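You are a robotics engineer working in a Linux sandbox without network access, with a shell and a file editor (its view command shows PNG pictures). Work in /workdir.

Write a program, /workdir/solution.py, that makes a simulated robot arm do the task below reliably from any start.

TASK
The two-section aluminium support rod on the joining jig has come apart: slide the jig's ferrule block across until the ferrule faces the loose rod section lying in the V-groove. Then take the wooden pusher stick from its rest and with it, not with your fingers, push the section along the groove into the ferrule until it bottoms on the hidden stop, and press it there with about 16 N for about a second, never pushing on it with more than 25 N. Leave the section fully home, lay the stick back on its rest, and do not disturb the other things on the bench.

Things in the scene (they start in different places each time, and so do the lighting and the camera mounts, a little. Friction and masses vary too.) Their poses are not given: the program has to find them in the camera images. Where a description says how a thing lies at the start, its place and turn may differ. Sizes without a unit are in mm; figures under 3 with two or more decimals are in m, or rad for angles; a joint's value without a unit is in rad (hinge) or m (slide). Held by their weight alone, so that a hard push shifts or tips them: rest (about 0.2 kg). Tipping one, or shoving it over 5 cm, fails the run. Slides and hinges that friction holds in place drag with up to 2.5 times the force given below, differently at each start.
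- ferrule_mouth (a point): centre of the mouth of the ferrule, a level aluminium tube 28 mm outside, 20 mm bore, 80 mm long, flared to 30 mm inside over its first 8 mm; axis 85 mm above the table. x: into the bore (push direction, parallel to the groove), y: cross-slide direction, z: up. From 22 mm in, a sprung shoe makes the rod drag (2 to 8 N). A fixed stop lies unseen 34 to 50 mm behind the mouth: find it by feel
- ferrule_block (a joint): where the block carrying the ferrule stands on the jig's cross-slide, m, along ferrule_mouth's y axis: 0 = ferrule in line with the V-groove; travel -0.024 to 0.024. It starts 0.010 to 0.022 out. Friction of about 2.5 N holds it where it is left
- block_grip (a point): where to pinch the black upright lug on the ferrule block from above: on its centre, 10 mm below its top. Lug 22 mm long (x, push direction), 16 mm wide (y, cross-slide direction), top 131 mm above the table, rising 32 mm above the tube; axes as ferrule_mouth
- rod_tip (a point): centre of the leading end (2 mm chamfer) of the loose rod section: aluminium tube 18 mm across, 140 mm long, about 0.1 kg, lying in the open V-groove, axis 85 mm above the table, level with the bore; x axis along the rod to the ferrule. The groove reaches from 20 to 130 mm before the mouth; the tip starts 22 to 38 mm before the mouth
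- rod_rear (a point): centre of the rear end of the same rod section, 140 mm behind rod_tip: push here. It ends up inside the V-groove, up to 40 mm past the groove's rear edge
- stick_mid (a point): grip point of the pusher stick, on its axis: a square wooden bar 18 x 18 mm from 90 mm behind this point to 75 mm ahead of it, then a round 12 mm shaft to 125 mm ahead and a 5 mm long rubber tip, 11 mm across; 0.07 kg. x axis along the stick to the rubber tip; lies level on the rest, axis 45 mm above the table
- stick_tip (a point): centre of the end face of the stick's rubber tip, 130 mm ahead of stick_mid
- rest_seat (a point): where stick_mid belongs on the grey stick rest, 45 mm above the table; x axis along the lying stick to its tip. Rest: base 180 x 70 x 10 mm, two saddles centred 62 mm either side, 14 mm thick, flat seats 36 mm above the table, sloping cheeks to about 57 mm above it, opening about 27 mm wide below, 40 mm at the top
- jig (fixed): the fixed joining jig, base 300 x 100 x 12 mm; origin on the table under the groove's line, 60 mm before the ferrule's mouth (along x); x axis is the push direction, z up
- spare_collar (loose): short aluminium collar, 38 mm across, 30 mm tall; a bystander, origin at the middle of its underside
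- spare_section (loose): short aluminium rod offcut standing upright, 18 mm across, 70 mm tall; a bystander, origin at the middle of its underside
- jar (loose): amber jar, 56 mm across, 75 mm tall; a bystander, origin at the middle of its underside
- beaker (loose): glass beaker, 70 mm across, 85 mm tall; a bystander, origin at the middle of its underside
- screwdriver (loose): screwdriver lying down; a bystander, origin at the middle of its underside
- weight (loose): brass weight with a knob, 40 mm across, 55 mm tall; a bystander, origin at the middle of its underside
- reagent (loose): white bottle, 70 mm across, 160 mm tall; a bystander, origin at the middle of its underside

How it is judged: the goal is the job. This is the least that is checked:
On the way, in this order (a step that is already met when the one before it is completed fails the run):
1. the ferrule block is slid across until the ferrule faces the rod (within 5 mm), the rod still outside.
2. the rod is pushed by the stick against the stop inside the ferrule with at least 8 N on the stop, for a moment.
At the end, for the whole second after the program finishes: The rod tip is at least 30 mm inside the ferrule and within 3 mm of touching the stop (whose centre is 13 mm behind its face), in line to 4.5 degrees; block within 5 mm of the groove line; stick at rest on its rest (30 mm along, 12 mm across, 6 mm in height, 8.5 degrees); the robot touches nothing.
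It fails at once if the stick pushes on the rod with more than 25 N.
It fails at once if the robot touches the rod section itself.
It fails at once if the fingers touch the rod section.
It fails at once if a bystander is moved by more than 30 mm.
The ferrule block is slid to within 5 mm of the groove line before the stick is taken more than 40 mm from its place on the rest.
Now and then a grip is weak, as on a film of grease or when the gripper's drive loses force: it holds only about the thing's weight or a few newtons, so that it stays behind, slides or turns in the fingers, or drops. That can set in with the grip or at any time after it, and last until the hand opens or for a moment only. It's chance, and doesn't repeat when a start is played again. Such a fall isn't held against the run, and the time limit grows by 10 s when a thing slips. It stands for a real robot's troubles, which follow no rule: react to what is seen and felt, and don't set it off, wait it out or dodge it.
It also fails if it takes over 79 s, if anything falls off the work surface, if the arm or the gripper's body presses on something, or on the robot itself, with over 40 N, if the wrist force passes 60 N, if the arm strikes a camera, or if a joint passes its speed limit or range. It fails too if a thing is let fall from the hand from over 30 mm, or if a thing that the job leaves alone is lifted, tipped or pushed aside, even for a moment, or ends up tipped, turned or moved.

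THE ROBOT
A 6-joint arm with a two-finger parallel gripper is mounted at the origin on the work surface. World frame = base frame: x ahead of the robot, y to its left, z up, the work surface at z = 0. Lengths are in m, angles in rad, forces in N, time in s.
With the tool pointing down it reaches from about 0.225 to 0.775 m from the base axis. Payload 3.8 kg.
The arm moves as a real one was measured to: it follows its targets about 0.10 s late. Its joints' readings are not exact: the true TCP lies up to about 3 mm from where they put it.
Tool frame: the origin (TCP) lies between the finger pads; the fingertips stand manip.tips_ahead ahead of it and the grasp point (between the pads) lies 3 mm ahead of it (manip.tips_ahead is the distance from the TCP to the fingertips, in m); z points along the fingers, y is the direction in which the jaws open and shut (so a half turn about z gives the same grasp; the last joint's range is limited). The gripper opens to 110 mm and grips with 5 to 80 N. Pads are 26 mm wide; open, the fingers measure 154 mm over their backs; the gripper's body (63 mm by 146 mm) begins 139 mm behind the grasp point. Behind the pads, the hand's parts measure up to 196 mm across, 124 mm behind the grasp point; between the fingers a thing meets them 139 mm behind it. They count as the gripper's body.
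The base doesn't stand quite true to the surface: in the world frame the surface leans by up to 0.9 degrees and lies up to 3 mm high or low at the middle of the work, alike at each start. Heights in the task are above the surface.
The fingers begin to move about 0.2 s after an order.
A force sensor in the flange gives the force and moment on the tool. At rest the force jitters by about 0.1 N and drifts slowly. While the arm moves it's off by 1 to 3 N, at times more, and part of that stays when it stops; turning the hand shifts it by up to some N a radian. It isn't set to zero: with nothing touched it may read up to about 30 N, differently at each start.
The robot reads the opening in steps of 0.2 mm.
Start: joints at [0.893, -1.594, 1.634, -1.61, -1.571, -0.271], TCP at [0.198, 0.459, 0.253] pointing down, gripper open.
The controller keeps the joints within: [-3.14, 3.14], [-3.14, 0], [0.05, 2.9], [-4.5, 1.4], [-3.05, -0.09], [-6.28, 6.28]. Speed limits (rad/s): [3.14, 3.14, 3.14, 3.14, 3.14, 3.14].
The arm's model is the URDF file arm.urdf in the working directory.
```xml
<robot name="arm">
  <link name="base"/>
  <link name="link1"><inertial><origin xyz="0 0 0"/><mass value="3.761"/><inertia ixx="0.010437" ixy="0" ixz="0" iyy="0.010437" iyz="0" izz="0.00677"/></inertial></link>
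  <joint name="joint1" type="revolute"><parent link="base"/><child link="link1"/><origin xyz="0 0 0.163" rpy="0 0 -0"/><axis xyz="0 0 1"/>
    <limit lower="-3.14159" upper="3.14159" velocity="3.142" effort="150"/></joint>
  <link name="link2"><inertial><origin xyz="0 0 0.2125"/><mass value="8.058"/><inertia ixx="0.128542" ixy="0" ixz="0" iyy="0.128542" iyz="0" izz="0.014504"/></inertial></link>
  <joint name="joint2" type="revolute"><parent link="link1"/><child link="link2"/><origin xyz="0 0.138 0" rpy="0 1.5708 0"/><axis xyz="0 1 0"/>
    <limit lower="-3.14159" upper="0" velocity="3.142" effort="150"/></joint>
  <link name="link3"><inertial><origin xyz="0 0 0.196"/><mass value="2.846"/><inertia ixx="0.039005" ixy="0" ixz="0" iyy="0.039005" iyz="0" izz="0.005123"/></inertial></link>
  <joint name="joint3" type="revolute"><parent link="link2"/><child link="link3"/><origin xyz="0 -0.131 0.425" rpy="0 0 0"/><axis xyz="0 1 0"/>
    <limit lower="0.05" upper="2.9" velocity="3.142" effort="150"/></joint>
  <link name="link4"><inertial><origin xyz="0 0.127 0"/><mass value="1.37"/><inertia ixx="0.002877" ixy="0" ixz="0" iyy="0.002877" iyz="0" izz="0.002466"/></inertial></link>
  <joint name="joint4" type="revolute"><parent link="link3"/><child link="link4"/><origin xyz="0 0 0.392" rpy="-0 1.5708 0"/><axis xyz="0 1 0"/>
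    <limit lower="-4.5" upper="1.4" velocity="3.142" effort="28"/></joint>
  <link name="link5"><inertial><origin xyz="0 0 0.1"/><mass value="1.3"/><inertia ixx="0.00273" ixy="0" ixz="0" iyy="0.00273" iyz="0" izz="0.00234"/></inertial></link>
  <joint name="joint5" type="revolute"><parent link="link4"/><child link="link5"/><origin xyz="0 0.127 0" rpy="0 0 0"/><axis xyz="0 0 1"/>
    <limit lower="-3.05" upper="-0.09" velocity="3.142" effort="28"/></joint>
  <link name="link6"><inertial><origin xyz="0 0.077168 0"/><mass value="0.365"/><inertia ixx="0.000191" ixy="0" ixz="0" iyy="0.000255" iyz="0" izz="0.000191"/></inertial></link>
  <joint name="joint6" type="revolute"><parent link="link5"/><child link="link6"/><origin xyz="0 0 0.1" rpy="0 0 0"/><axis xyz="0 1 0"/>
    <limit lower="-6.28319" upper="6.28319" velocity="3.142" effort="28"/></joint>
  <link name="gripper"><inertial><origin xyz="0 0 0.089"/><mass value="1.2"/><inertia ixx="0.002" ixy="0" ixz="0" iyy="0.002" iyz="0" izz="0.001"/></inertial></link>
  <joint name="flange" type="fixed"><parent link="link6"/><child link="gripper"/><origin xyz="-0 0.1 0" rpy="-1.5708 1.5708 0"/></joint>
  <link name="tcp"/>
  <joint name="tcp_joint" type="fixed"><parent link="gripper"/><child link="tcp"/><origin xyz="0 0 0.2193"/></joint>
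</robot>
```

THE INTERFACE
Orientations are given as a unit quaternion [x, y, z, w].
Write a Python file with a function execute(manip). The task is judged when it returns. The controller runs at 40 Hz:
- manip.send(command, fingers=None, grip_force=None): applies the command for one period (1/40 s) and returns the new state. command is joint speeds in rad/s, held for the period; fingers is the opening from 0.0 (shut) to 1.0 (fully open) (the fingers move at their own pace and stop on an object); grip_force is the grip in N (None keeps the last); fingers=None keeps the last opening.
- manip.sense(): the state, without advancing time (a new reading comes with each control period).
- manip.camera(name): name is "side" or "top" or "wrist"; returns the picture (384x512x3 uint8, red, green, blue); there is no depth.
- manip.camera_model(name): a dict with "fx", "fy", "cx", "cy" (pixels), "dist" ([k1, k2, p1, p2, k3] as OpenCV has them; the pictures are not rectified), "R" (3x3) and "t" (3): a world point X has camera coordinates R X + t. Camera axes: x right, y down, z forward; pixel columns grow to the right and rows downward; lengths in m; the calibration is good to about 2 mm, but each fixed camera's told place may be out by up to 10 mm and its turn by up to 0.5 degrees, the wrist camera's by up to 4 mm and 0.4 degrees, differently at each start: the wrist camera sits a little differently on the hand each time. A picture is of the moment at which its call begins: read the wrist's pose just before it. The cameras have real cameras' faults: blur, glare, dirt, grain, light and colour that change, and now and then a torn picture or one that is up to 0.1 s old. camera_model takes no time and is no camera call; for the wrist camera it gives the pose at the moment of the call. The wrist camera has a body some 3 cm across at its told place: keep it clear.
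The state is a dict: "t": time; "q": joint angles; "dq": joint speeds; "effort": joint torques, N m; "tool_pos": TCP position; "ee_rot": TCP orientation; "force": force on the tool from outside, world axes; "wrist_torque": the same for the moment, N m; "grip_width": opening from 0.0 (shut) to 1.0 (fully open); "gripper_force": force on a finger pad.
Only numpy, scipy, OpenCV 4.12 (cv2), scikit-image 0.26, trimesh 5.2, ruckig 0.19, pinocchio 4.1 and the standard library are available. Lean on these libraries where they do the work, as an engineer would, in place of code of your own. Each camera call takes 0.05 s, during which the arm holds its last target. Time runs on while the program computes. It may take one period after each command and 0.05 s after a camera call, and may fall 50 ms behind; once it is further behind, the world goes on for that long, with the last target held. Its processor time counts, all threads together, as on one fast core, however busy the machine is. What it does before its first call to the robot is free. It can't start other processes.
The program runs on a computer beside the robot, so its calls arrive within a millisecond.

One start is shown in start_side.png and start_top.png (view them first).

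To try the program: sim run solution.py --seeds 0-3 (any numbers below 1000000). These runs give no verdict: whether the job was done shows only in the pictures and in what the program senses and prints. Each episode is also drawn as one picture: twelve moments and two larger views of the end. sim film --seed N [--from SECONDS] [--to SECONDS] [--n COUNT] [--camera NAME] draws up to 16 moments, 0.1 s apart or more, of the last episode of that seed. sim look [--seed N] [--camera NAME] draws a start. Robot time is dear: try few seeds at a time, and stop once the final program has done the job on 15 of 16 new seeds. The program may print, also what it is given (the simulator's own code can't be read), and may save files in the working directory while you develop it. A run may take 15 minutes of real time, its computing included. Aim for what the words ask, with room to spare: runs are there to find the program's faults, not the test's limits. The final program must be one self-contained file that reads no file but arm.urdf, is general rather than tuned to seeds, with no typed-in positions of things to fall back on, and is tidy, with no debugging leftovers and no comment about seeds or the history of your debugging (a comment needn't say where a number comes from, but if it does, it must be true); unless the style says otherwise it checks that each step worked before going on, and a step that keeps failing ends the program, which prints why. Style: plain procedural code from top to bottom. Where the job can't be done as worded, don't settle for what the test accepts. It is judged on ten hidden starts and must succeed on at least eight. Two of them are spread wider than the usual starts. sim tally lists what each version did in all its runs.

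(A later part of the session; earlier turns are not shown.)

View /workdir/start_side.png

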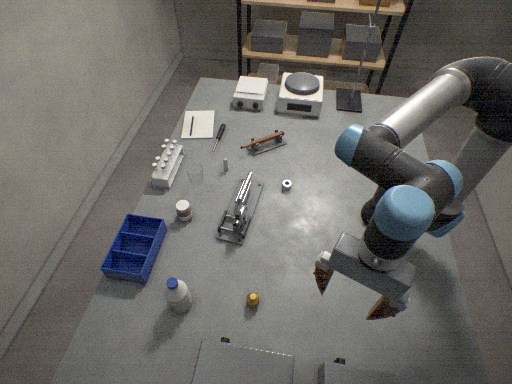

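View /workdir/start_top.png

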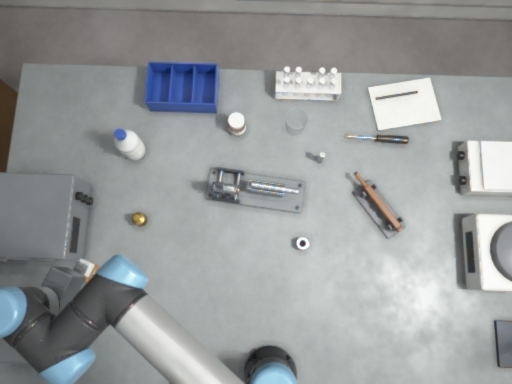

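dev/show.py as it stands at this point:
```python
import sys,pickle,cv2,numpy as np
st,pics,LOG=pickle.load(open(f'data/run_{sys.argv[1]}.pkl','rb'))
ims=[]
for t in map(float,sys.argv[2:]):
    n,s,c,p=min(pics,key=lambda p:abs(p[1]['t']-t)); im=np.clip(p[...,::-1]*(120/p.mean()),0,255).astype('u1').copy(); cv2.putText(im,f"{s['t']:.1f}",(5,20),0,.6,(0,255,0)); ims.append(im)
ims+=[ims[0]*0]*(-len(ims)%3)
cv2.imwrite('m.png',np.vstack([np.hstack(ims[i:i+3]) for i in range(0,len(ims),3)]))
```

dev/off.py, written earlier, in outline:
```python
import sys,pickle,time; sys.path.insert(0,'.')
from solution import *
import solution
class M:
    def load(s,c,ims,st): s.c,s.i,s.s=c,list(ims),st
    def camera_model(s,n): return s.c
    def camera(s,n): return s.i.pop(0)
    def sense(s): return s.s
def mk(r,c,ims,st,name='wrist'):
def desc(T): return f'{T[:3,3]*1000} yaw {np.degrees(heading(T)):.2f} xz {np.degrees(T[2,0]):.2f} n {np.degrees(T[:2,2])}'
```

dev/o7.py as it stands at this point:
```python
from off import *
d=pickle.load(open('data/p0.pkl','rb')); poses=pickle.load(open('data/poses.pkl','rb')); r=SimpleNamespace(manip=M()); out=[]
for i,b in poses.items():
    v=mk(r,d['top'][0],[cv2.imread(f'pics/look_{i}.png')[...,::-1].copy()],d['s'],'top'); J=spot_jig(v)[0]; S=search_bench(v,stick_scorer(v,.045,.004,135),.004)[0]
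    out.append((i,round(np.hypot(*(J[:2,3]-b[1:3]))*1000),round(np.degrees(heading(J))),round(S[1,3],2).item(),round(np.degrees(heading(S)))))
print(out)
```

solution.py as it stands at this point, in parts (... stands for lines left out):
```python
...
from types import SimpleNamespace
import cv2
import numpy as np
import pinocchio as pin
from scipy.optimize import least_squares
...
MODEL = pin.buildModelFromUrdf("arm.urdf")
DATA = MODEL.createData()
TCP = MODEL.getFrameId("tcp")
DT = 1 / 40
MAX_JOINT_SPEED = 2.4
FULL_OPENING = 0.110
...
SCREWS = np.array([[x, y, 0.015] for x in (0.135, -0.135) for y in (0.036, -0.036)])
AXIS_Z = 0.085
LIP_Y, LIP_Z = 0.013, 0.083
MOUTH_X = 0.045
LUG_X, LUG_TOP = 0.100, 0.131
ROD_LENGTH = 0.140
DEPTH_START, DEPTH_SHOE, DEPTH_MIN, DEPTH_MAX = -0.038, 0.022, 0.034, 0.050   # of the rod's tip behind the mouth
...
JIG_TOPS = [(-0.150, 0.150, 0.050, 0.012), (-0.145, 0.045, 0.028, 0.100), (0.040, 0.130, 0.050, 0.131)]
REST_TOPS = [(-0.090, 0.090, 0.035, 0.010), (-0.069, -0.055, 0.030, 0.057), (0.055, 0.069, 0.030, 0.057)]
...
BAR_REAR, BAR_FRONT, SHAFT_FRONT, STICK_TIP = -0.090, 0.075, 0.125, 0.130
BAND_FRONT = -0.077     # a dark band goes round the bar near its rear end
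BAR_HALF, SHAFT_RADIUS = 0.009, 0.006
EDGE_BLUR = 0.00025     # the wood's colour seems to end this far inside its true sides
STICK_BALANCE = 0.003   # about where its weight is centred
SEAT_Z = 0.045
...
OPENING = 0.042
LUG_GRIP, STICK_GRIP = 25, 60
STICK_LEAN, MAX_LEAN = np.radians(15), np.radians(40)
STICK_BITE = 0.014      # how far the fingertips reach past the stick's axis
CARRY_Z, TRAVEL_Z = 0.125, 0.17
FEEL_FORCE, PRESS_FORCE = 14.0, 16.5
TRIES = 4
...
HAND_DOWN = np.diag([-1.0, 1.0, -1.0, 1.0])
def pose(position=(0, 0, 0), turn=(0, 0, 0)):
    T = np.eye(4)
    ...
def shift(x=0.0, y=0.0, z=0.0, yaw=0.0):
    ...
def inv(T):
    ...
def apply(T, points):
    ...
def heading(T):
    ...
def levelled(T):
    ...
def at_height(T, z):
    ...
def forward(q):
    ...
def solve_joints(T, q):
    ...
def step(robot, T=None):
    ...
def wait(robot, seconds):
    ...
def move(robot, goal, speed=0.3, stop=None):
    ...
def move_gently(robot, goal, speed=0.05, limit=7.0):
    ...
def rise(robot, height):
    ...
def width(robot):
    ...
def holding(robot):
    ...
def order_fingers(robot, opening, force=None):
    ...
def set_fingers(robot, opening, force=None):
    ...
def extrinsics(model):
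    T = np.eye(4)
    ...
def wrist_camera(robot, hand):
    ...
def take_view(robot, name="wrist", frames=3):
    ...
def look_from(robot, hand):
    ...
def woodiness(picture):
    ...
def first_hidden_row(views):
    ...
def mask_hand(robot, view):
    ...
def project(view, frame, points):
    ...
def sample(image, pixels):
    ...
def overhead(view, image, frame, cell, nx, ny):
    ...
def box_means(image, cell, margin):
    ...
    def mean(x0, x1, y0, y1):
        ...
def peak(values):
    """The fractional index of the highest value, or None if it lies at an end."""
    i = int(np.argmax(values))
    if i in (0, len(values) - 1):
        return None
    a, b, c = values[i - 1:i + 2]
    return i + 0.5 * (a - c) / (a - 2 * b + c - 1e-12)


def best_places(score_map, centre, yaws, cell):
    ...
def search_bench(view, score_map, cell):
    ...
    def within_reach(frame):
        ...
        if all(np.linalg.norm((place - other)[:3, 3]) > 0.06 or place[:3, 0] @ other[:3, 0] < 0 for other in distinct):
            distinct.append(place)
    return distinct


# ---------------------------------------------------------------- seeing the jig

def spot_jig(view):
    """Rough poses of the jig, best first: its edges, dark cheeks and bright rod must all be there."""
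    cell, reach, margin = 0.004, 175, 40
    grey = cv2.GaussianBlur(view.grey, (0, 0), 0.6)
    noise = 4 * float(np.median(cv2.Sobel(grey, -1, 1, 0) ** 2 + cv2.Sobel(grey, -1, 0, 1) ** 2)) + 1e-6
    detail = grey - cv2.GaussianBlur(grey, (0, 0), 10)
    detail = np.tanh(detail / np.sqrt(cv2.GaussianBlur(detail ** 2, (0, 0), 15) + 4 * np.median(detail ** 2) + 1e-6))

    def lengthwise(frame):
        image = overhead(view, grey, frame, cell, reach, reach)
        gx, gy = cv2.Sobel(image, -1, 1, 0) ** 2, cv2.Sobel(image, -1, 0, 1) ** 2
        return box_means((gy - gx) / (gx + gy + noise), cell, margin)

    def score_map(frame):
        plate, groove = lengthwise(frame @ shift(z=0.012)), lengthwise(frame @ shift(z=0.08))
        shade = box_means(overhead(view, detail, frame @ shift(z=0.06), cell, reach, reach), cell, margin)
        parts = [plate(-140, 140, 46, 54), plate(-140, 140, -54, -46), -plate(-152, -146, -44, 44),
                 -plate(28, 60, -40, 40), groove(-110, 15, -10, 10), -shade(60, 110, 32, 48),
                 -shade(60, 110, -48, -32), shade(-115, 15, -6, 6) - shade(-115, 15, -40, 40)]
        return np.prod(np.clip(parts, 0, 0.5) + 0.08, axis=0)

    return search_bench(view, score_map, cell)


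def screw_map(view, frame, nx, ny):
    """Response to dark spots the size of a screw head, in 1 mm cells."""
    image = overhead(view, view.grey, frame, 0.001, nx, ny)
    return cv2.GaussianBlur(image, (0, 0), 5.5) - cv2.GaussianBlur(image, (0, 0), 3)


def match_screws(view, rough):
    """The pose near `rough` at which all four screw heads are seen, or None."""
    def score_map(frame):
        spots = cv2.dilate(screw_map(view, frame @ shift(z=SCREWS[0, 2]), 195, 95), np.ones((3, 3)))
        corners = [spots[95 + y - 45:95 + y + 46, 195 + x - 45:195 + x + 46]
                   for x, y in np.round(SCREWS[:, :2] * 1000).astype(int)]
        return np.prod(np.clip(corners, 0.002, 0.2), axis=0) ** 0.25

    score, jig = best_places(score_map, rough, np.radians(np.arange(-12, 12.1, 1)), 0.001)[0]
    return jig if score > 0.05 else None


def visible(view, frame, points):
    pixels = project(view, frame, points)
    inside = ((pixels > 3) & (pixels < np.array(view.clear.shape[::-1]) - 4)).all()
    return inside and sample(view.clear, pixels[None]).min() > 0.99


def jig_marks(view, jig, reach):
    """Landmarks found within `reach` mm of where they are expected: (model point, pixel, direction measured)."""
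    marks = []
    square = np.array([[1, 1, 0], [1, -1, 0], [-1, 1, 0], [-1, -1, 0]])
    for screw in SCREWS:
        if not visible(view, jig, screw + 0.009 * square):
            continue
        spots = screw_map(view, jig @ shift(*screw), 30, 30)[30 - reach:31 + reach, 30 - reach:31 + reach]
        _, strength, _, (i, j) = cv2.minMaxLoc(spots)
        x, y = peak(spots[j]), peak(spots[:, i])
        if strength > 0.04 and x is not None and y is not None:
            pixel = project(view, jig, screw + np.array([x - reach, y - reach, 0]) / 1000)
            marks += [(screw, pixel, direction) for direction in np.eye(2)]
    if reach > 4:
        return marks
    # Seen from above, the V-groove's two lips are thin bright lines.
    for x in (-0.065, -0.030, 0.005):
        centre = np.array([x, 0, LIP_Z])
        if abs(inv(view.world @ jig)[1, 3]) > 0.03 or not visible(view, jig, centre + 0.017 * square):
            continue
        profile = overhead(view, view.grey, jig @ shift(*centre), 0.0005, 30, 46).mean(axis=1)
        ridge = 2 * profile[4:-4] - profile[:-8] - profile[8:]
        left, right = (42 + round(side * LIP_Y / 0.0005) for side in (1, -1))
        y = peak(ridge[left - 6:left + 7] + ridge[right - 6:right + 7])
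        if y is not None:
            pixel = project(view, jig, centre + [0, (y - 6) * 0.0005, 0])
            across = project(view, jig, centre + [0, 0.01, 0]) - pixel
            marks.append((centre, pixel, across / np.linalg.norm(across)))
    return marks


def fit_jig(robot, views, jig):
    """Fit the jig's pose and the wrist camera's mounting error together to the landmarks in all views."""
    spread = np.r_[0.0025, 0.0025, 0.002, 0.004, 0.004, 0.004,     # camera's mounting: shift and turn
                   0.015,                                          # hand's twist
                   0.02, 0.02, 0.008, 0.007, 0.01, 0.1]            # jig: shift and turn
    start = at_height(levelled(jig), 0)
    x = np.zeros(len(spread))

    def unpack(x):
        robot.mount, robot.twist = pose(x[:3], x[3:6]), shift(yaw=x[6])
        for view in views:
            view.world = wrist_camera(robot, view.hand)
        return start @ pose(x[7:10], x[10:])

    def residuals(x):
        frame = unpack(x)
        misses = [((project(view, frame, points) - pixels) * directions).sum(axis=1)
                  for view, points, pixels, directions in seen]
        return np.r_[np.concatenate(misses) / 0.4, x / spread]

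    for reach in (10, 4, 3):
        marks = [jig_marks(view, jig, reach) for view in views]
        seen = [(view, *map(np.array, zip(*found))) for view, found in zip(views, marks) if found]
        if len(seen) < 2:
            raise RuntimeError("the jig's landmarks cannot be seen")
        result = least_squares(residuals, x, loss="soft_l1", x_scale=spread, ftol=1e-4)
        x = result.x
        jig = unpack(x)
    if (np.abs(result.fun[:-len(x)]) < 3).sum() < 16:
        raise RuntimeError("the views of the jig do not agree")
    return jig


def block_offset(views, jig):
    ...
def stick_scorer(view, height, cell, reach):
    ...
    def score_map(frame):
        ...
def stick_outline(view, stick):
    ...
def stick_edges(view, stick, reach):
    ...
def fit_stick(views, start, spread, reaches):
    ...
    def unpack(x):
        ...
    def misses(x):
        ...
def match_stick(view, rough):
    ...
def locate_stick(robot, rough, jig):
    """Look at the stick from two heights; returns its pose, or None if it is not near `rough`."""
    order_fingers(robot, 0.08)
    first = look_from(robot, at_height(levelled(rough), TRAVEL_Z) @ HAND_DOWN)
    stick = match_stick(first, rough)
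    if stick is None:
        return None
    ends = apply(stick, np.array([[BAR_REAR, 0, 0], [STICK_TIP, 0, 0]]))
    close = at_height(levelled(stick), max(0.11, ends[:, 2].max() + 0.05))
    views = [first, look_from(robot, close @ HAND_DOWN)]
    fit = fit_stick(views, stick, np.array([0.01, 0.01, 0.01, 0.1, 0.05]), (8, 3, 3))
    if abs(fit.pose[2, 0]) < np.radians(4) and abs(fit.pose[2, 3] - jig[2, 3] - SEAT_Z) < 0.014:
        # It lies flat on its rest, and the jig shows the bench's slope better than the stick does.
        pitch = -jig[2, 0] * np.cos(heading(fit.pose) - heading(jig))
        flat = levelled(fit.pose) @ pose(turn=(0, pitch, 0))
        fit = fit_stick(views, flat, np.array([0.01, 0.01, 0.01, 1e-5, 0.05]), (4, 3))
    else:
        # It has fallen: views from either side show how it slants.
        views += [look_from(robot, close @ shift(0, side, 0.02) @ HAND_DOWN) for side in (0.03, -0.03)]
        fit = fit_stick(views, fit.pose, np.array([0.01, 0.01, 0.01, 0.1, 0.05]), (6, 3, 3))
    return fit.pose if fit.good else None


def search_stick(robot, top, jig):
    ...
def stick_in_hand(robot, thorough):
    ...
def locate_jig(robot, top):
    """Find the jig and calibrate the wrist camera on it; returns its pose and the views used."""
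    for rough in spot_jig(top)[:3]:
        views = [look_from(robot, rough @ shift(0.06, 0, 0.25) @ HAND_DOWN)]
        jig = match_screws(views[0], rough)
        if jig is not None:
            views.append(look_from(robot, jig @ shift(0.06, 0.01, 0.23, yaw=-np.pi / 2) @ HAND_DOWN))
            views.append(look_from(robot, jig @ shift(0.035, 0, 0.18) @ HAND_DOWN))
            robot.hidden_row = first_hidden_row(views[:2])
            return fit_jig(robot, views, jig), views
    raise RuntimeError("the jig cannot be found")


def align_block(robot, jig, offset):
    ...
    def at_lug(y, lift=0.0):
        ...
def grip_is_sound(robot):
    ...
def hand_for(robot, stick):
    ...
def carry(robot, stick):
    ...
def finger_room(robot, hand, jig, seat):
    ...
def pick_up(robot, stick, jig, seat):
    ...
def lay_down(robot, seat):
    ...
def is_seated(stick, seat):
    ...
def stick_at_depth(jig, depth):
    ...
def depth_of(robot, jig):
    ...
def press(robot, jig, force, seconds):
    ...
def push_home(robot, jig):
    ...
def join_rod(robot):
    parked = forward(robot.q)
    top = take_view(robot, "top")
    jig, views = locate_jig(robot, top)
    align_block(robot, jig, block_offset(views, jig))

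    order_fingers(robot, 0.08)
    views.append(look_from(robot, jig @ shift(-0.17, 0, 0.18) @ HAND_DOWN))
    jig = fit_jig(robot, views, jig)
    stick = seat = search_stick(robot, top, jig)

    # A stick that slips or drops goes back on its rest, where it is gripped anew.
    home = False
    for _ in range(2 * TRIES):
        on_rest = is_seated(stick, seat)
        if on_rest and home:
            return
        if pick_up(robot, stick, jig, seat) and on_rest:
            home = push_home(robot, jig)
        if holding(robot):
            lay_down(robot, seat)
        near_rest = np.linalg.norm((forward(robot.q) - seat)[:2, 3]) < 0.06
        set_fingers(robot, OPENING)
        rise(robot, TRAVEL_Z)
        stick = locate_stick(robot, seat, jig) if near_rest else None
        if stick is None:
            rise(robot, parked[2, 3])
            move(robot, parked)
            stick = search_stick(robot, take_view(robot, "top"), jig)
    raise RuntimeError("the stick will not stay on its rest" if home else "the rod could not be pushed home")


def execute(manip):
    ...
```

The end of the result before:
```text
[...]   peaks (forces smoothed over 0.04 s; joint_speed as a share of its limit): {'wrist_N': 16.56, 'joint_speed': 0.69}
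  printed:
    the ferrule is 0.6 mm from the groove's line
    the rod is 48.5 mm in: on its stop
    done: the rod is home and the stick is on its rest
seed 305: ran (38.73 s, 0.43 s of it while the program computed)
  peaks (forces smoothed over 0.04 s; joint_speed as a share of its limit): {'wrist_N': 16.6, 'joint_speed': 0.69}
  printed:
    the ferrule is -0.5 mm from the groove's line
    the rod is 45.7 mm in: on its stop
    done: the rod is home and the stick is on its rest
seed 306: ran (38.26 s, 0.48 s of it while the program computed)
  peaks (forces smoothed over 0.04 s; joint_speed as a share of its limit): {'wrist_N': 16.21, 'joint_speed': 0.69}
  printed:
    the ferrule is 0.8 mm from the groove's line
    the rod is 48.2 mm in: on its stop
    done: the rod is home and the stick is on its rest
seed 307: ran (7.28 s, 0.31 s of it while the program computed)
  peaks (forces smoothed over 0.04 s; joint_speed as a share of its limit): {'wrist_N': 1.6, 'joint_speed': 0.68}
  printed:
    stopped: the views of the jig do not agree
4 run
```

```bash
cd /workdir; cat solution.py dev/wrap.py > dev/t.py; sim run dev/t.py --seeds 307; python3 dev/show.py 19 0 2.8 4.8 7; ls pics/*_301.png; cp $(ls pics/*_301.png | tail -1) m2.png
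```

View /workdir/m.png

View /workdir/m2.png

```text
seed 307: ran (7.37 s, 0.39 s of it while the program computed)
  peaks (forces smoothed over 0.04 s; joint_speed as a share of its limit): {'wrist_N': 1.6, 'joint_speed': 0.68}
  printed:
    stopped: the views of the jig do not agree
    record 19
seed 307 drawn, picture: /workdir/pics/film_46_307.png
1 run
pics/film_41_301.png
```

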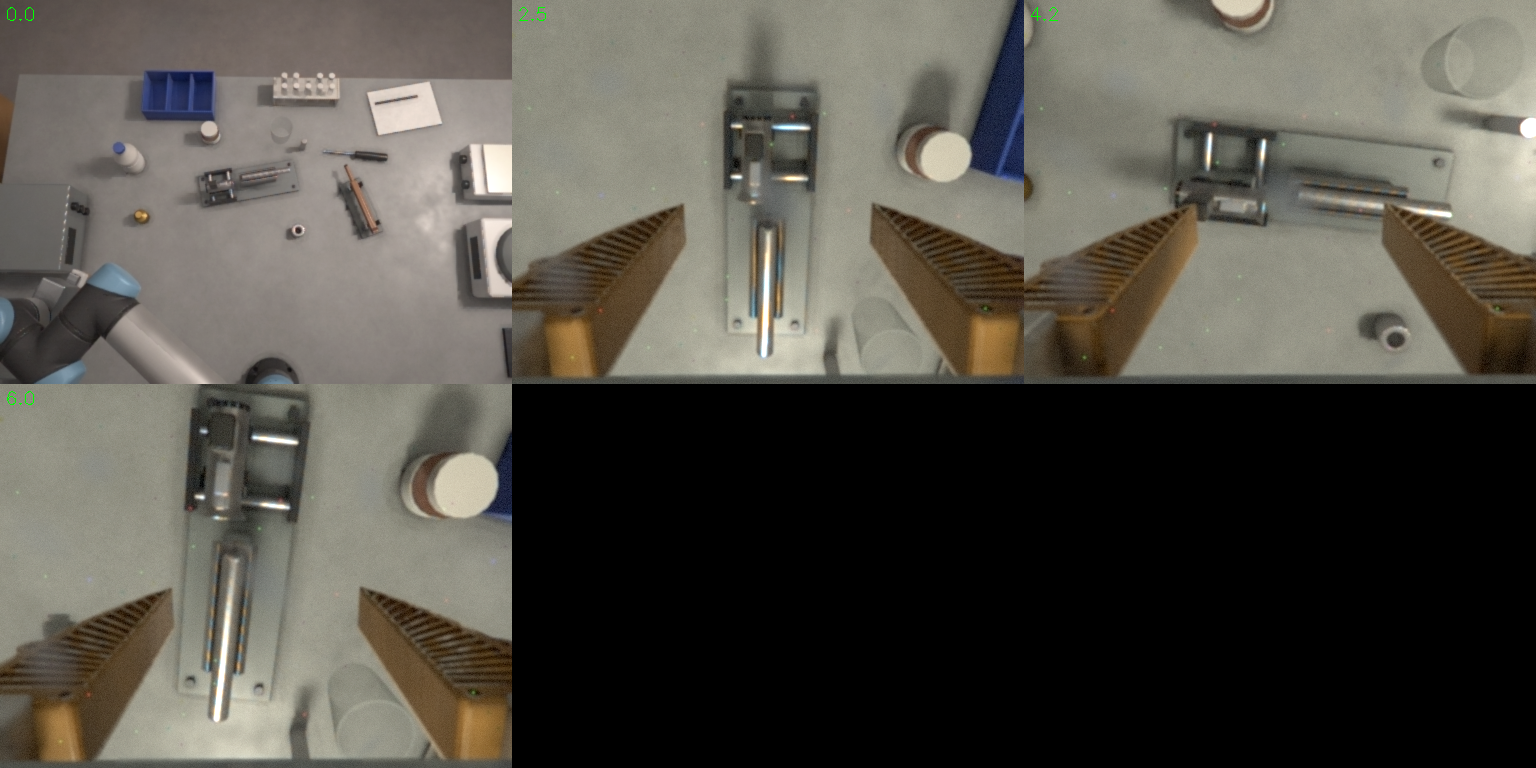

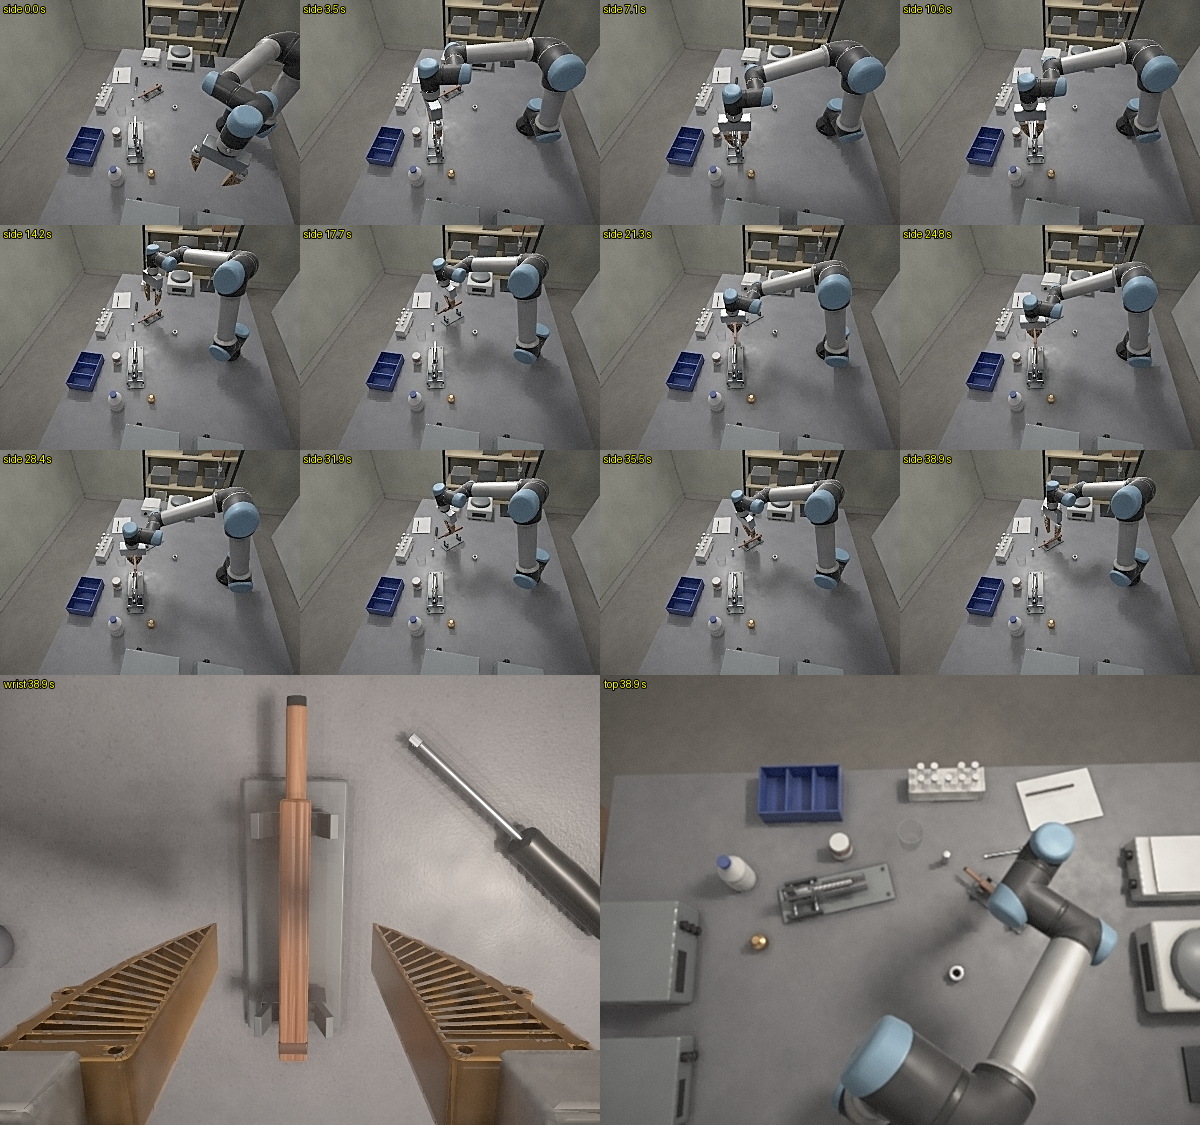

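```bash
cd /workdir; cat > dev/jv.py <<'E'
from off import *
RUNS=[0,1,2,3,4,5,8,9,10,11,12,13,14,15,16,17,18,19]
def load(run):
    st,pics,L=pickle.load(open(f'data/run_{run}.pkl','rb'))
    w=[p for p in pics if p[0]=='wrist']; r=SimpleNamespace(manip=M(),mount=np.eye(4),twist=np.eye(4),hidden_row=384); r.eye=extrinsics(w[0][2])@forward(w[0][1]['q'])
    g=lambda i:mk(r,w[3*i][2],[p[3] for p in w[3*i:3*i+3]],w[3*i][1])
    V=[g(i) for i in (0,1,2,4) if 3*i<len(w)]
    return r,V,V[0].hand@HAND_DOWN@shift(-.06,0,-.25)
if __name__=='__main__':
    rows=[];out={}
    for run in RUNS:
        r,V,rough=load(run); j=match_screws(V[0],rough) if run!=19 else rough@shift(.003,0,yaw=-.01)
        jig=fit_jig(r,V,j); out[run]=jig
        t=[]
        for v,ks in zip(V+[V[0]],((0,1,2,3),(1,3),(0,1,2,3),(2,3))):
            for k in ks:
                b=overhead(v,v.grey,jig@shift(*SCREWS[k]),.0004,45,45); t.append(np.clip(128+(b-np.median(b))*170,0,255))
        rows.append(np.hstack(t))
    pickle.dump(out,open('data/jigs.pkl','wb')); im=np.vstack(rows).astype('u1'); im[45::91,45::91]=255; cv2.imwrite('m.png',im)
E
python3 dev/jv.py
```

View /workdir/m.png

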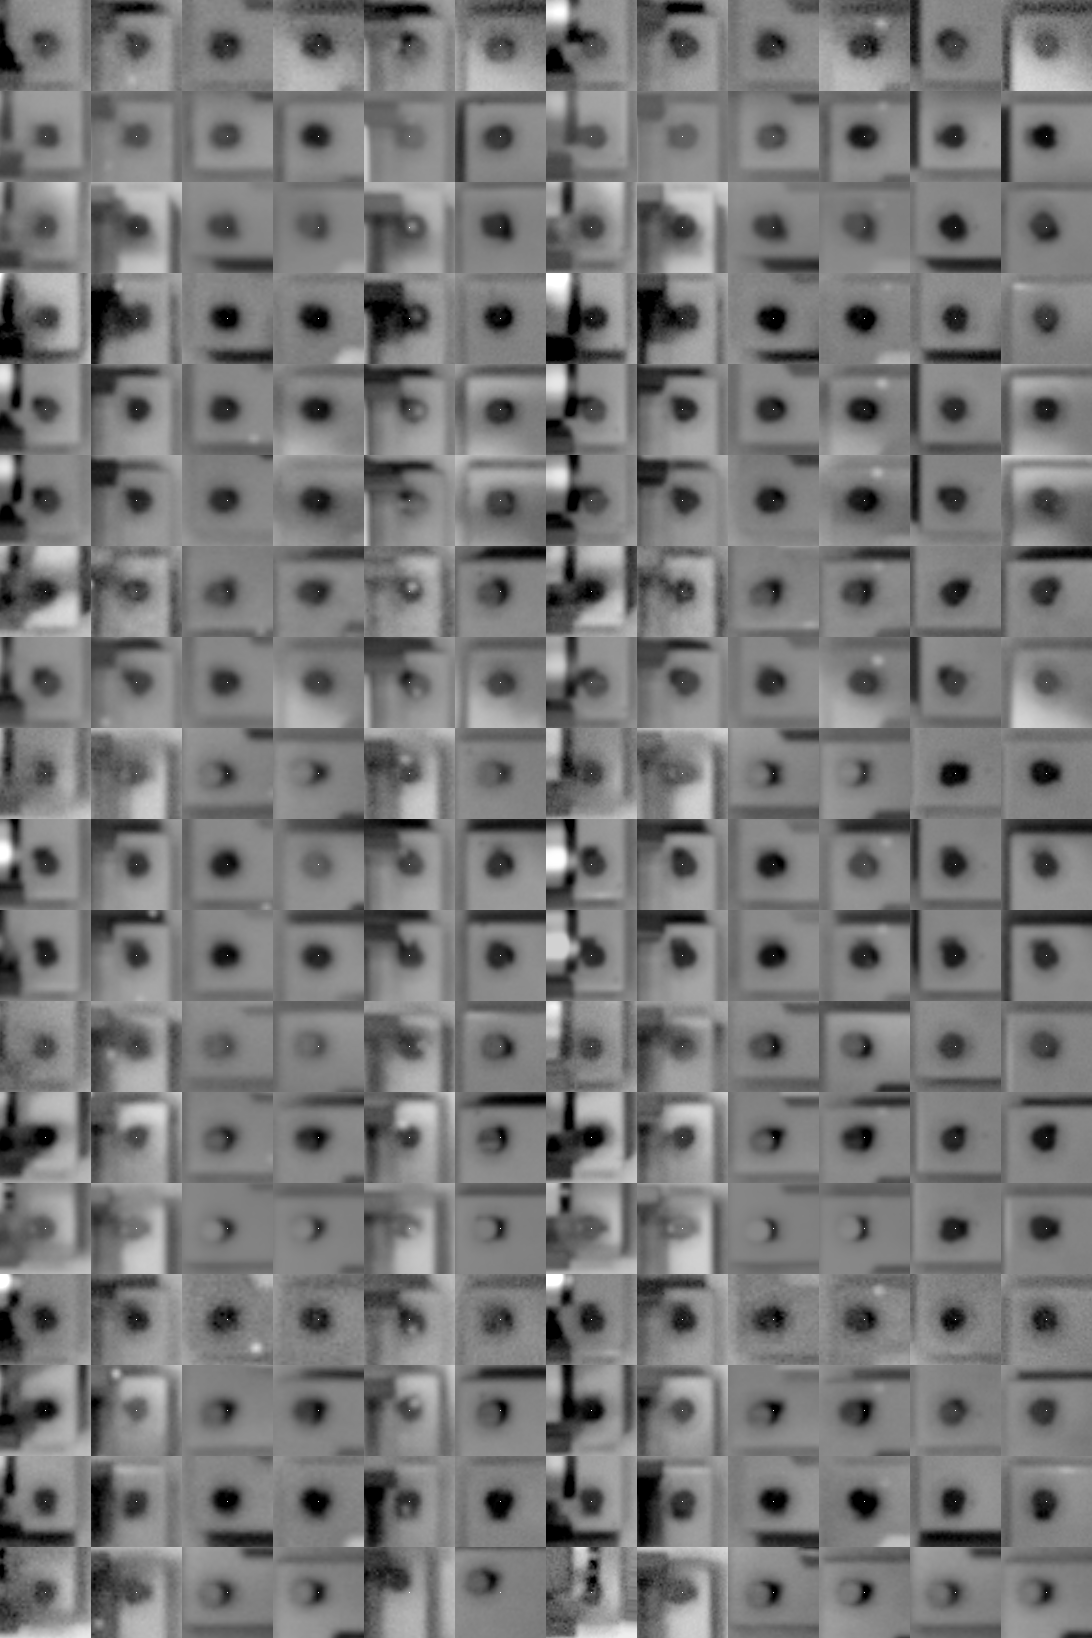

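```bash
cd /workdir; cp solution.py dev/prev.py; python3 - <<'E'
s=open('solution.py').read()
def rep(a,b):
    global s
    assert s.count(a)==1,(s.count(a),a); s=s.replace(a,b)
a=s.index("def spot_jig"); b=s.index("def screw_map")
s=s[:a]+'''def jig_scorer(view, cell, reach):
    """A score map for the jig, from 0 to 0.6: its edges, dark cheeks and bright rod must all be there."""
    pixels_per_mm = view.K[0, 0] / inv(view.world)[2, 3] / 1000
    grey = cv2.GaussianBlur(view.grey, (0, 0), 1.8 * pixels_per_mm)
    slope = cv2.Sobel(grey, -1, 1, 0) ** 2 + cv2.Sobel(grey, -1, 0, 1) ** 2
    noise = 2 * float(np.median(slope) * (cell * 1000 * pixels_per_mm) ** 2) + 1e-6
    detail = grey - cv2.GaussianBlur(grey, (0, 0), 30 * pixels_per_mm)
    contrast = cv2.GaussianBlur(detail ** 2, (0, 0), 45 * pixels_per_mm) + 4 * np.median(detail ** 2) + 1e-6
    detail = np.tanh(detail / np.sqrt(contrast))
    margin = round(0.16 / cell)
    size = reach + margin

    def lengthwise(frame):
        image = overhead(view, grey, frame, cell, size, size)
        gx, gy = cv2.Sobel(image, -1, 1, 0) ** 2, cv2.Sobel(image, -1, 0, 1) ** 2
        return box_means((gy - gx) / (gx + gy + noise), cell, margin)

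    def score_map(frame):
        plate, groove = lengthwise(frame @ shift(z=0.012)), lengthwise(frame @ shift(z=0.08))
        shade = box_means(overhead(view, detail, frame @ shift(z=0.06), cell, size, size), cell, margin)
        parts = [plate(-140, 140, 46, 54), plate(-140, 140, -54, -46), -plate(-152, -146, -44, 44),
                 -plate(28, 60, -40, 40), groove(-110, 15, -10, 10), -shade(60, 110, 32, 48),
                 -shade(60, 110, -48, -32), shade(-115, 15, -6, 6) - shade(-115, 15, -40, 40)]
        return np.prod(np.clip(parts, 0, 0.5) + 0.08, axis=0) ** (1 / len(parts))
    return score_map


'''+s[b:]
a=s.index("def match_screws"); b=s.index("def visible")
s=s[:a]+'''def match_jig(view, rough):
    """The jig's approximate pose in one wrist view, by its shape and its screws; None if it is not near `rough`."""
    cell, reach = 0.002, 20
    shape = jig_scorer(view, cell, reach)

    def score_map(frame):
        spots = cv2.dilate(screw_map(view, frame @ shift(z=SCREWS[0, 2]), 180, 80), np.ones((5, 5)))
        corners = [spots[y + 40:y + 121:2, x + 140:x + 221:2] for x, y in np.round(SCREWS[:, :2] * 1000).astype(int)]
        return shape(frame) * np.prod(np.clip(corners, 0.02, 0.1) / 0.1, axis=0) ** 0.125

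    score, jig = best_places(score_map, rough, np.radians(np.arange(-12, 12.1, 1)), cell)[0]
    SCORES.append(score)
    return jig if score > 0.25 else None


'''+s[b:]
a=s.index("        spots = screw_map(view, jig @ shift(*screw)"); b=s.index("    if reach > 4:")
s=s[:a]+'''        # At a slant a head may glint, leaving only its near side dark: then only its place across the jig counts.
        slanted = abs(camera[0] - screw[0]) > 0.36 * camera[2]
        along = max(reach, 7) if slanted else reach
        spots = screw_map(view, jig @ shift(*screw), 30, 30)[30 - reach:31 + reach, 30 - along:31 + along]
        _, strength, _, (i, j) = cv2.minMaxLoc(spots)
        x, y = peak(spots[j]), peak(spots[:, i])
        if strength > 0.03 and x is not None and y is not None:
            pixel = project(view, jig, screw + np.array([x - along, y - reach, 0]) / 1000)
            lengthwise, across = image_axes(view, jig, screw)
            marks += [(screw, pixel, across)] if slanted else [(screw, pixel, across), (screw, pixel, lengthwise)]
'''+s[b:]
rep('''            across = project(view, jig, centre + [0, 0.01, 0]) - pixel
            marks.append((centre, pixel, across / np.linalg.norm(across)))''','''            marks.append((centre, pixel, image_axes(view, jig, centre)[1]))''')
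rep("abs(inv(view.world @ jig)[1, 3]) > 0.03","abs(camera[1]) > 0.03")
rep('''    marks = []
    square''','''    marks = []
    camera = inv(view.world @ jig)[:3, 3]
    square''')
rep('''def jig_marks(''','''def image_axes(view, frame, point):
    """Unit vectors in the picture, along and square to the frame's x axis at this point."""
    u, v = project(view, frame, point + [0.001, 0, 0]) - project(view, frame, point)
    return np.array([[u, v], [-v, u]]) / np.hypot(u, v)


def jig_marks(''')
open('solution.py','w').write(s)
E
cat > dev/jv2.py <<'E'
from jv import *
import solution,prev
solution.SCORES=S=[]
J=pickle.load(open('data/jigs.pkl','rb')); rng=np.random.default_rng(0); A=[];B=[]
for run in RUNS:
    r,V,rough=load(run); errs=[]; S.clear()
    for k in range(4):
        t=time.time(); j=match_jig(V[0],rough@shift(*rng.uniform(-.015,.015,2),yaw=rng.uniform(-.08,.08))); t=time.time()-t; e=inv(levelled(J[run]))@j; errs.append([*e[:2,3]*1000,np.degrees(heading(e))])
    sc=min(S); S.clear(); match_jig(V[0],rough@shift(yaw=np.pi)); match_jig(V[0],rough@shift(0,.16))
    print(run,'match err',np.abs(errs).max(0),'score %.2f'%sc,'wrong',np.array(S),'%.2fs'%t,end=' ')
    if run==19: print(); continue
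    jig=fit_jig(r,V,j); print('new-old',((inv(J[run])@jig@shift(-.1,0,.085))[:3,3]-[-.1,0,.085])*1000,'pitch old/new %.2f %.2f'%tuple(np.degrees([J[run][2,0],jig[2,0]])))
    A.append([J[run][2,0],J[run][2,1]]); B.append([jig[2,0],jig[2,1]])
print(np.degrees([np.mean(A,0),np.std(A,0),np.mean(B,0),np.std(B,0)]))
d=pickle.load(open('data/p0.pkl','rb')); poses=pickle.load(open('data/poses.pkl','rb')); r=SimpleNamespace(manip=M()); out=[]
for i,b in poses.items():
    v=mk(r,d['top'][0],[cv2.imread(f'pics/look_{i}.png')[...,::-1].copy()],d['s'],'top'); a=prev.spot_jig(v)[0]; n=search_bench(v,jig_scorer(v,.004,135),.004)[0]; e=inv(a)@n
    out.append((round(np.hypot(*e[:2,3])*1000),round(np.degrees(heading(e)))))
print(out)
E
python3 dev/jv2.py
```

```text
0 match err [1.61 5.59 2.48] score 0.39 wrong [0.27 0.09] 0.11s new-old [-2.22  3.32 -3.58] pitch old/new -0.61 -0.82
1 match err [2.36 0.61 1.53] score 0.47 wrong [0.23 0.07] 0.17s new-old [-0.96  0.44  0.29] pitch old/new -0.50 -0.23
2 match err [2.33 2.08 1.58] score 0.35 wrong [0.36 0.08] 0.11s new-old [-2.55  2.23 -1.49] pitch old/new -0.75 -0.62
3 match err [5.86 2.38 2.84] score 0.37 wrong [0.38 0.08] 0.11s 
Traceback (most recent call last):
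  File "/workdir/dev/jv2.py", line 12, in <module>
    jig=fit_jig(r,V,j); print('new-old',((inv(J[run])@jig@shift(-.1,0,.085))[:3,3]-[-.1,0,.085])*1000,'pitch old/new %.2f %.2f'%tuple(np.degrees([J[run][2,0],jig[2,0]])))
  File "/workdir/solution.py", line 437, in fit_jig
    raise RuntimeError("the views of the jig do not agree")
RuntimeError: the views of the jig do not agree
```

```bash
cd /workdir; sed -i 's/np.prod(np.clip(corners, 0.02, 0.1) \/ 0.1, axis=0) \*\* 0.125/np.prod(np.clip(corners, 0.02, 0.2) \/ 0.2, axis=0) ** 0.25/; s/180, 80), np.ones((5, 5)))/180, 80), np.ones((3, 3)))/; s/return jig if score > 0.25 else/return jig if score > 0.0 else/' solution.py; python3 dev/jv2.py
```

```text
0 match err [0.66 5.5  1.48] score 0.32 wrong [0.22 0.03] 0.19s new-old [-2.22  3.32 -3.61] pitch old/new -0.61 -0.82
1 match err [1.24 0.61 1.53] score 0.36 wrong [0.17 0.02] 0.10s new-old [-0.96  0.44  0.29] pitch old/new -0.50 -0.23
2 match err [3.15 2.08 0.98] score 0.24 wrong [0.24 0.02] 0.16s new-old [-2.54  2.24 -1.48] pitch old/new -0.75 -0.63
3 match err [2.1  1.56 0.99] score 0.32 wrong [0.32 0.03] 0.18s new-old [-1.1   0.35 -2.98] pitch old/new -1.07 -0.10
4 match err [5.34 1.89 1.73] score 0.34 wrong [0.25 0.02] 0.16s new-old [-0.28  0.25 -1.44] pitch old/new -0.67 -0.42
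5 match err [1.06 5.74 1.37] score 0.32 wrong [0.25 0.03] 0.11s new-old [-0.19  0.3  -0.73] pitch old/new -0.48 -0.28
8 match err [0.99 2.58 1.81] score 0.35 wrong [0.2  0.03] 0.09s new-old [-0.59  0.23 -2.14] pitch old/new -0.02 0.48
9 match err [5.41 3.82 1.21] score 0.28 wrong [0.2  0.03] 0.17s new-old [-0.3   0.3  -2.04] pitch old/new -0.95 -0.54
10 match err [1.87 2.74 0.73] score 0.18 wrong [0.1  0.03] 0.11s new-old [0.08 0.06 1.34] pitch old/new 0.37 0.21
11 match err [2.51 1.44 1.74] score 0.34 wrong [0.18 0.02] 0.10s new-old [ 0.94 -0.05 -3.17] pitch old/new 0.04 -0.09
12 match err [0.45 1.77 1.55] score 0.41 wrong [0.22 0.03] 0.23s new-old [ 0.3   0.05 -1.68] pitch old/new -0.63 -0.58
13 match err [5.39 0.82 0.96] score 0.20 wrong [0.11 0.02] 0.10s new-old [-0.71  0.36  0.1 ] pitch old/new 0.41 0.81
14 match err [2.25 1.57 0.78] score 0.35 wrong [0.22 0.03] 0.16s new-old [-0.13  0.   -0.42] pitch old/new 0.21 0.35
15 match err [3.51 3.79 1.42] score 0.11 wrong [0.08 0.03] 0.13s new-old [ 0.54 -0.31  0.69] pitch old/new 0.42 0.17
16 match err [3.72 4.09 1.41] score 0.40 wrong [0.38 0.05] 0.10s new-old [0.03 0.13 0.46] pitch old/new -0.52 -0.58
17 match err [2.84 2.09 1.69] score 0.27 wrong [0.22 0.03] 0.10s new-old [-0.57  0.14 -1.08] pitch old/new 0.26 0.63
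18 match err [3.13 3.12 1.01] score 0.34 wrong [0.38 0.04] 0.23s new-old [ 1.28 -0.43 -4.97] pitch old/new -0.21 -0.33
19 match err [0.83 4.55 0.82] score 0.21 wrong [0.16 0.02] 0.18s 
[[-0.28 -0.21]
 [ 0.48  0.37]
 [-0.11 -0.21]
 [ 0.47  0.43]]
[(0, 0), (0, 0), (0, 0), (0, 0), (0, 0), (0, 0), (0, 0), (0, 0), (0, 0), (0, 0), (0, 0), (0, 0), (0, 0), (0, 0), (0, 0), (0, 0), (0, 0), (0, 0), (0, 0), (0, 0), (0, 0), (0, 0), (0, 0), (0, 0), (0, 0), (7, 6), (0, 0), (0, 0), (0, 0), (0, 0), (0, 0), (0, 0), (0, 0), (0, 0), (0, 0), (0, 0)]
```

```bash
cd /workdir; cat > dev/jv3.py <<'E'
from jv import *
import types
src=open('solution.py').read()
old='slanted = abs(camera[0] - screw[0]) > 0.36 * camera[2]'
hy='''patch = overhead(view, view.grey, jig @ shift(*screw), 0.001, 10, 10)
        far = 10 + (3 if screw[0] > camera[0] else -3)
        slanted = abs(camera[0] - screw[0]) > 0.36 * camera[2] and patch[8:13, far - 1:far + 2].mean() > np.median(patch[[0, -1]]) - TH'''
variants={'all':src.replace(old,'slanted = False'),'none':src,'hyb.15':src.replace(old,hy.replace('TH','0.15')),'hyb.25':src.replace(old,hy.replace('TH','0.25'))}
for k in ('all','hyb.15','hyb.25'): variants[k+' tight']=variants[k].replace('0.007, 0.01, 0.1]','0.007, 0.004, 0.1]')
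data={}
for run in RUNS[:-1]:
    r,V,rough=load(run); st,pics,L=pickle.load(open(f'data/run_{run}.pkl','rb')); w=[p for p in pics if p[0]=='wrist']
    data[run]=(r,V,rough,[mk(r,w[3*i][2],[p[3] for p in w[3*i:3*i+3]],w[3*i][1]) for i in (5,6)])
for name,code in variants.items():
    m=types.ModuleType('m'); m.SCORES=[]; exec(code,m.__dict__); A=[];b=[];P=[];T=[]
    for run,(r,V,rough,W) in data.items():
        r.mount=np.eye(4); r.twist=np.eye(4)
        for v in V: v.world=wrist_camera(r,v.hand)
        j=m.match_jig(V[0],rough); j=m.fit_jig(r,V[:3],j); jig=m.fit_jig(r,V,j)
        for v in W: v.world=wrist_camera(r,v.hand)
        S=levelled(match_stick(W[0],W[1].hand@HAND_DOWN)); S=fit_stick(W,S@pose(turn=(0,.007,0)),np.array([.01,.01,.01,1e-5,.05]),(8,3,3)).pose
        d=apply(jig,np.array([-.09,0,0]))-S[:3,3]+[0,0,.045]; A.append([d[0],d[1]]); b.append(d[2]); P.append(jig[2,0]); T.append((inv(jig)@j@shift(.1,0,.131))[1,3])
    A=np.array(A); b=np.array(b)*1000; c=np.linalg.lstsq(A,b,rcond=None)[0]; res=b-A@c
    print(name,'slope mrad',c,'sd %.2f'%res.std(),res.round(1),'pitch %.2f+-%.2f'%(np.degrees(np.mean(P)),np.degrees(np.std(P))),'lug y 3v-4v max %.1f'%(np.abs(T).max()*1000))
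E
python3 dev/jv3.py
```

```text
all slope mrad [  6.8 -10.5] sd 1.38 [-0.2  0.9 -0.6 -1.2  0.3  1.1 -1.6 -0.7 -1.4  1.7  1.7 -0.5 -0.4 -2.1  0.2 -0.5  3.5] pitch -0.27+-0.48 lug y 3v-4v max 0.7
none slope mrad [-14.11  -9.68] sd 1.63 [-2.6  1.4 -0.6 -2.9 -0.5  1.4 -2.5 -2.  -0.4  1.7  2.4  0.9  0.4  1.2  1.5 -0.8 -1.2] pitch -0.11+-0.45 lug y 3v-4v max 6.3
hyb.15 slope mrad [  7.77 -10.37] sd 1.28 [-0.4  0.8 -0.8 -1.3  0.2  1.  -1.8 -0.8 -1.5  1.5  1.5 -0.6 -0.5 -0.7  0.2 -0.6  3.4] pitch -0.28+-0.46 lug y 3v-4v max 0.7
hyb.25 slope mrad [ 5.49 -9.73] sd 1.23 [-0.3  0.5 -0.8 -1.3  0.2  0.7 -1.8 -0.9 -0.4  1.7  1.6 -0.7 -0.5 -0.7  0.  -0.8  3.3] pitch -0.28+-0.45 lug y 3v-4v max 0.7
all tight slope mrad [  7.12 -10.53] sd 1.39 [-0.2  0.8 -0.5 -1.2  0.5  1.  -1.6 -0.6 -1.5  1.6  1.8 -0.6 -0.4 -2.2  0.3 -0.5  3.5] pitch -0.05+-0.12 lug y 3v-4v max 0.8
hyb.15 tight slope mrad [  8.22 -10.4 ] sd 1.28 [-0.4  0.7 -0.8 -1.4  0.4  0.9 -1.8 -0.7 -1.5  1.4  1.5 -0.7 -0.5 -0.6  0.2 -0.6  3.5] pitch -0.06+-0.11 lug y 3v-4v max 0.8
hyb.25 tight slope mrad [ 5.59 -9.64] sd 1.22 [-0.3  0.5 -0.8 -1.3  0.3  0.6 -1.8 -0.9 -0.4  1.6  1.6 -0.8 -0.5 -0.6  0.1 -0.7  3.3] pitch -0.06+-0.10 lug y 3v-4v max 0.8
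```

```bash
cd /workdir; python3 - <<'E'
s=open('solution.py').read(); p=open('dev/prev.py').read()
def rep(a,b):
    global s
    assert s.count(a)==1,(s.count(a),a); s=s.replace(a,b)
s=s[:s.index("def image_axes")]+p[p.index("def jig_marks"):p.index("def fit_jig")]+s[s.index("def fit_jig"):]
rep("strength > 0.04","strength > 0.03")
rep("    SCORES.append(score)\n",""); rep("score > 0.0 else","score > 0.07 else")
rep('''to the landmarks in all views."""''','''to the landmarks in all views.

    Returns the pose, or None if too few landmarks agree with it.
    """''')
rep('''            raise RuntimeError("the jig's landmarks cannot be seen")''','''            return None''')
rep('''    if (np.abs(result.fun[:-len(x)]) < 3).sum() < 16:
        raise RuntimeError("the views of the jig do not agree")
    return jig
''','''    return jig if (np.abs(result.fun[:-len(x)]) < 3).sum() >= 16 else None
''')
a=s.index("    for rough in spot_jig(top)"); b=s.index('    raise RuntimeError("the jig cannot be found")')
s=s[:a]+'''    for rough in search_bench(top, jig_scorer(top, 0.004, 135), 0.004)[:2]:
        for along in (0.06, 0.02):     # glints and shadows change with the viewpoint
            robot.mount, robot.twist = np.eye(4), np.eye(4)
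            views = [look_from(robot, rough @ shift(along, 0, 0.25) @ HAND_DOWN)]
            jig = match_jig(views[0], rough)
            if jig is None:
                continue
            views.append(look_from(robot, jig @ shift(along, 0.01, 0.23, yaw=-np.pi / 2) @ HAND_DOWN))
            views.append(look_from(robot, jig @ shift(0.035, 0, 0.18) @ HAND_DOWN))
            robot.hidden_row = first_hidden_row(views[:2])
            jig = fit_jig(robot, views, jig)
            if jig is not None:
                return jig, views
            print("the views of the jig do not agree")
            rise(robot, 0.25)
'''+s[b:]
rep('''    jig = fit_jig(robot, views, jig)
    stick = seat''','''    jig = fit_jig(robot, views, jig)
    if jig is None:
        raise RuntimeError("the view of the groove does not agree with the other views of the jig")
    stick = seat''')
open('solution.py','w').write(s)
E
awk 'length>120' solution.py; grep -n "SCORES\|spot_jig\|match_screws\|image_axes" solution.py
cat > dev/jv4.py <<'E'
from jv import *
J=pickle.load(open('data/jigs.pkl','rb')); rng=np.random.default_rng(1)
for run in RUNS[:-1]:
    o=[]
    for k in range(3):
        r,V,rough=load(run); j=match_jig(V[0],rough@shift(*rng.uniform(-.015,.015,2),yaw=rng.uniform(-.08,.08))); j=fit_jig(r,V[:3],j); b=block_offset(V[:3],j); j=fit_jig(r,V,j)
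        o.append(np.linalg.norm(((inv(J[run])@j@shift(-.1,0,.085))[:3,3]-[-.1,0,.085])*1000))
    print(run,np.array(o),'block %.1f after %.1f'%(b*1000,1000*block_offset([mk(r,*(lambda w:(w[9][2],[x[3] for x in w[9:12]],w[9][1]))([p for p in pickle.load(open(f'data/run_{run}.pkl','rb'))[1] if p[0]=='wrist']))],j)))
E
python3 dev/jv4.py; sim run solution.py --seeds 307
```

```text
0 [0.14 0.14 0.14] block 13.4 after -0.4
1 [0.01 0.01 0.01] block 17.1 after 0.6
2 [0.03 0.03 0.03] block 11.9 after 1.0
3 [0.02 0.03 0.03] block 20.1 after 1.2
4 [0.01 0.01 0.01] block 17.3 after 0.0
5 [0.02 0.01 0.01] block 19.2 after -0.5
8 [0.01 0.01 0.01] block 11.8 after -0.1
9 [0.02 0.02 0.02] block 20.5 after 0.0
10 [0.01 0.01 0.01] block 16.3 after 0.0
11 [0.   0.02 0.  ] block 20.5 after -0.4
12 [0. 0. 0.] block 19.7 after 0.1
13 [0.01 0.01 0.01] block 18.7 after 0.7
14 [0. 0. 0.] block 11.9 after 0.6
15 [0.07 0.07 0.07] block 10.6 after -0.2
16 [0.05 0.06 0.05] block 10.0 after -0.2
17 [0.01 0.01 0.01] block 16.5 after 0.5
18 [0. 0. 0.] block 14.7 after 0.2
seed 307: ran (58.78 s, 1.23 s of it while the program computed)
  peaks (forces smoothed over 0.04 s; joint_speed as a share of its limit): {'wrist_N': 16.37, 'joint_speed': 0.69}
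  printed:
    the ferrule is 0.2 mm from the groove's line
    the stick has slipped in the fingers
    the stick has slipped in the fingers
    the rod is 36.4 mm in: on its stop
    done: the rod is home and the stick is on its rest
seed 307 drawn, picture: /workdir/pics/film_47_307.png
1 run
```

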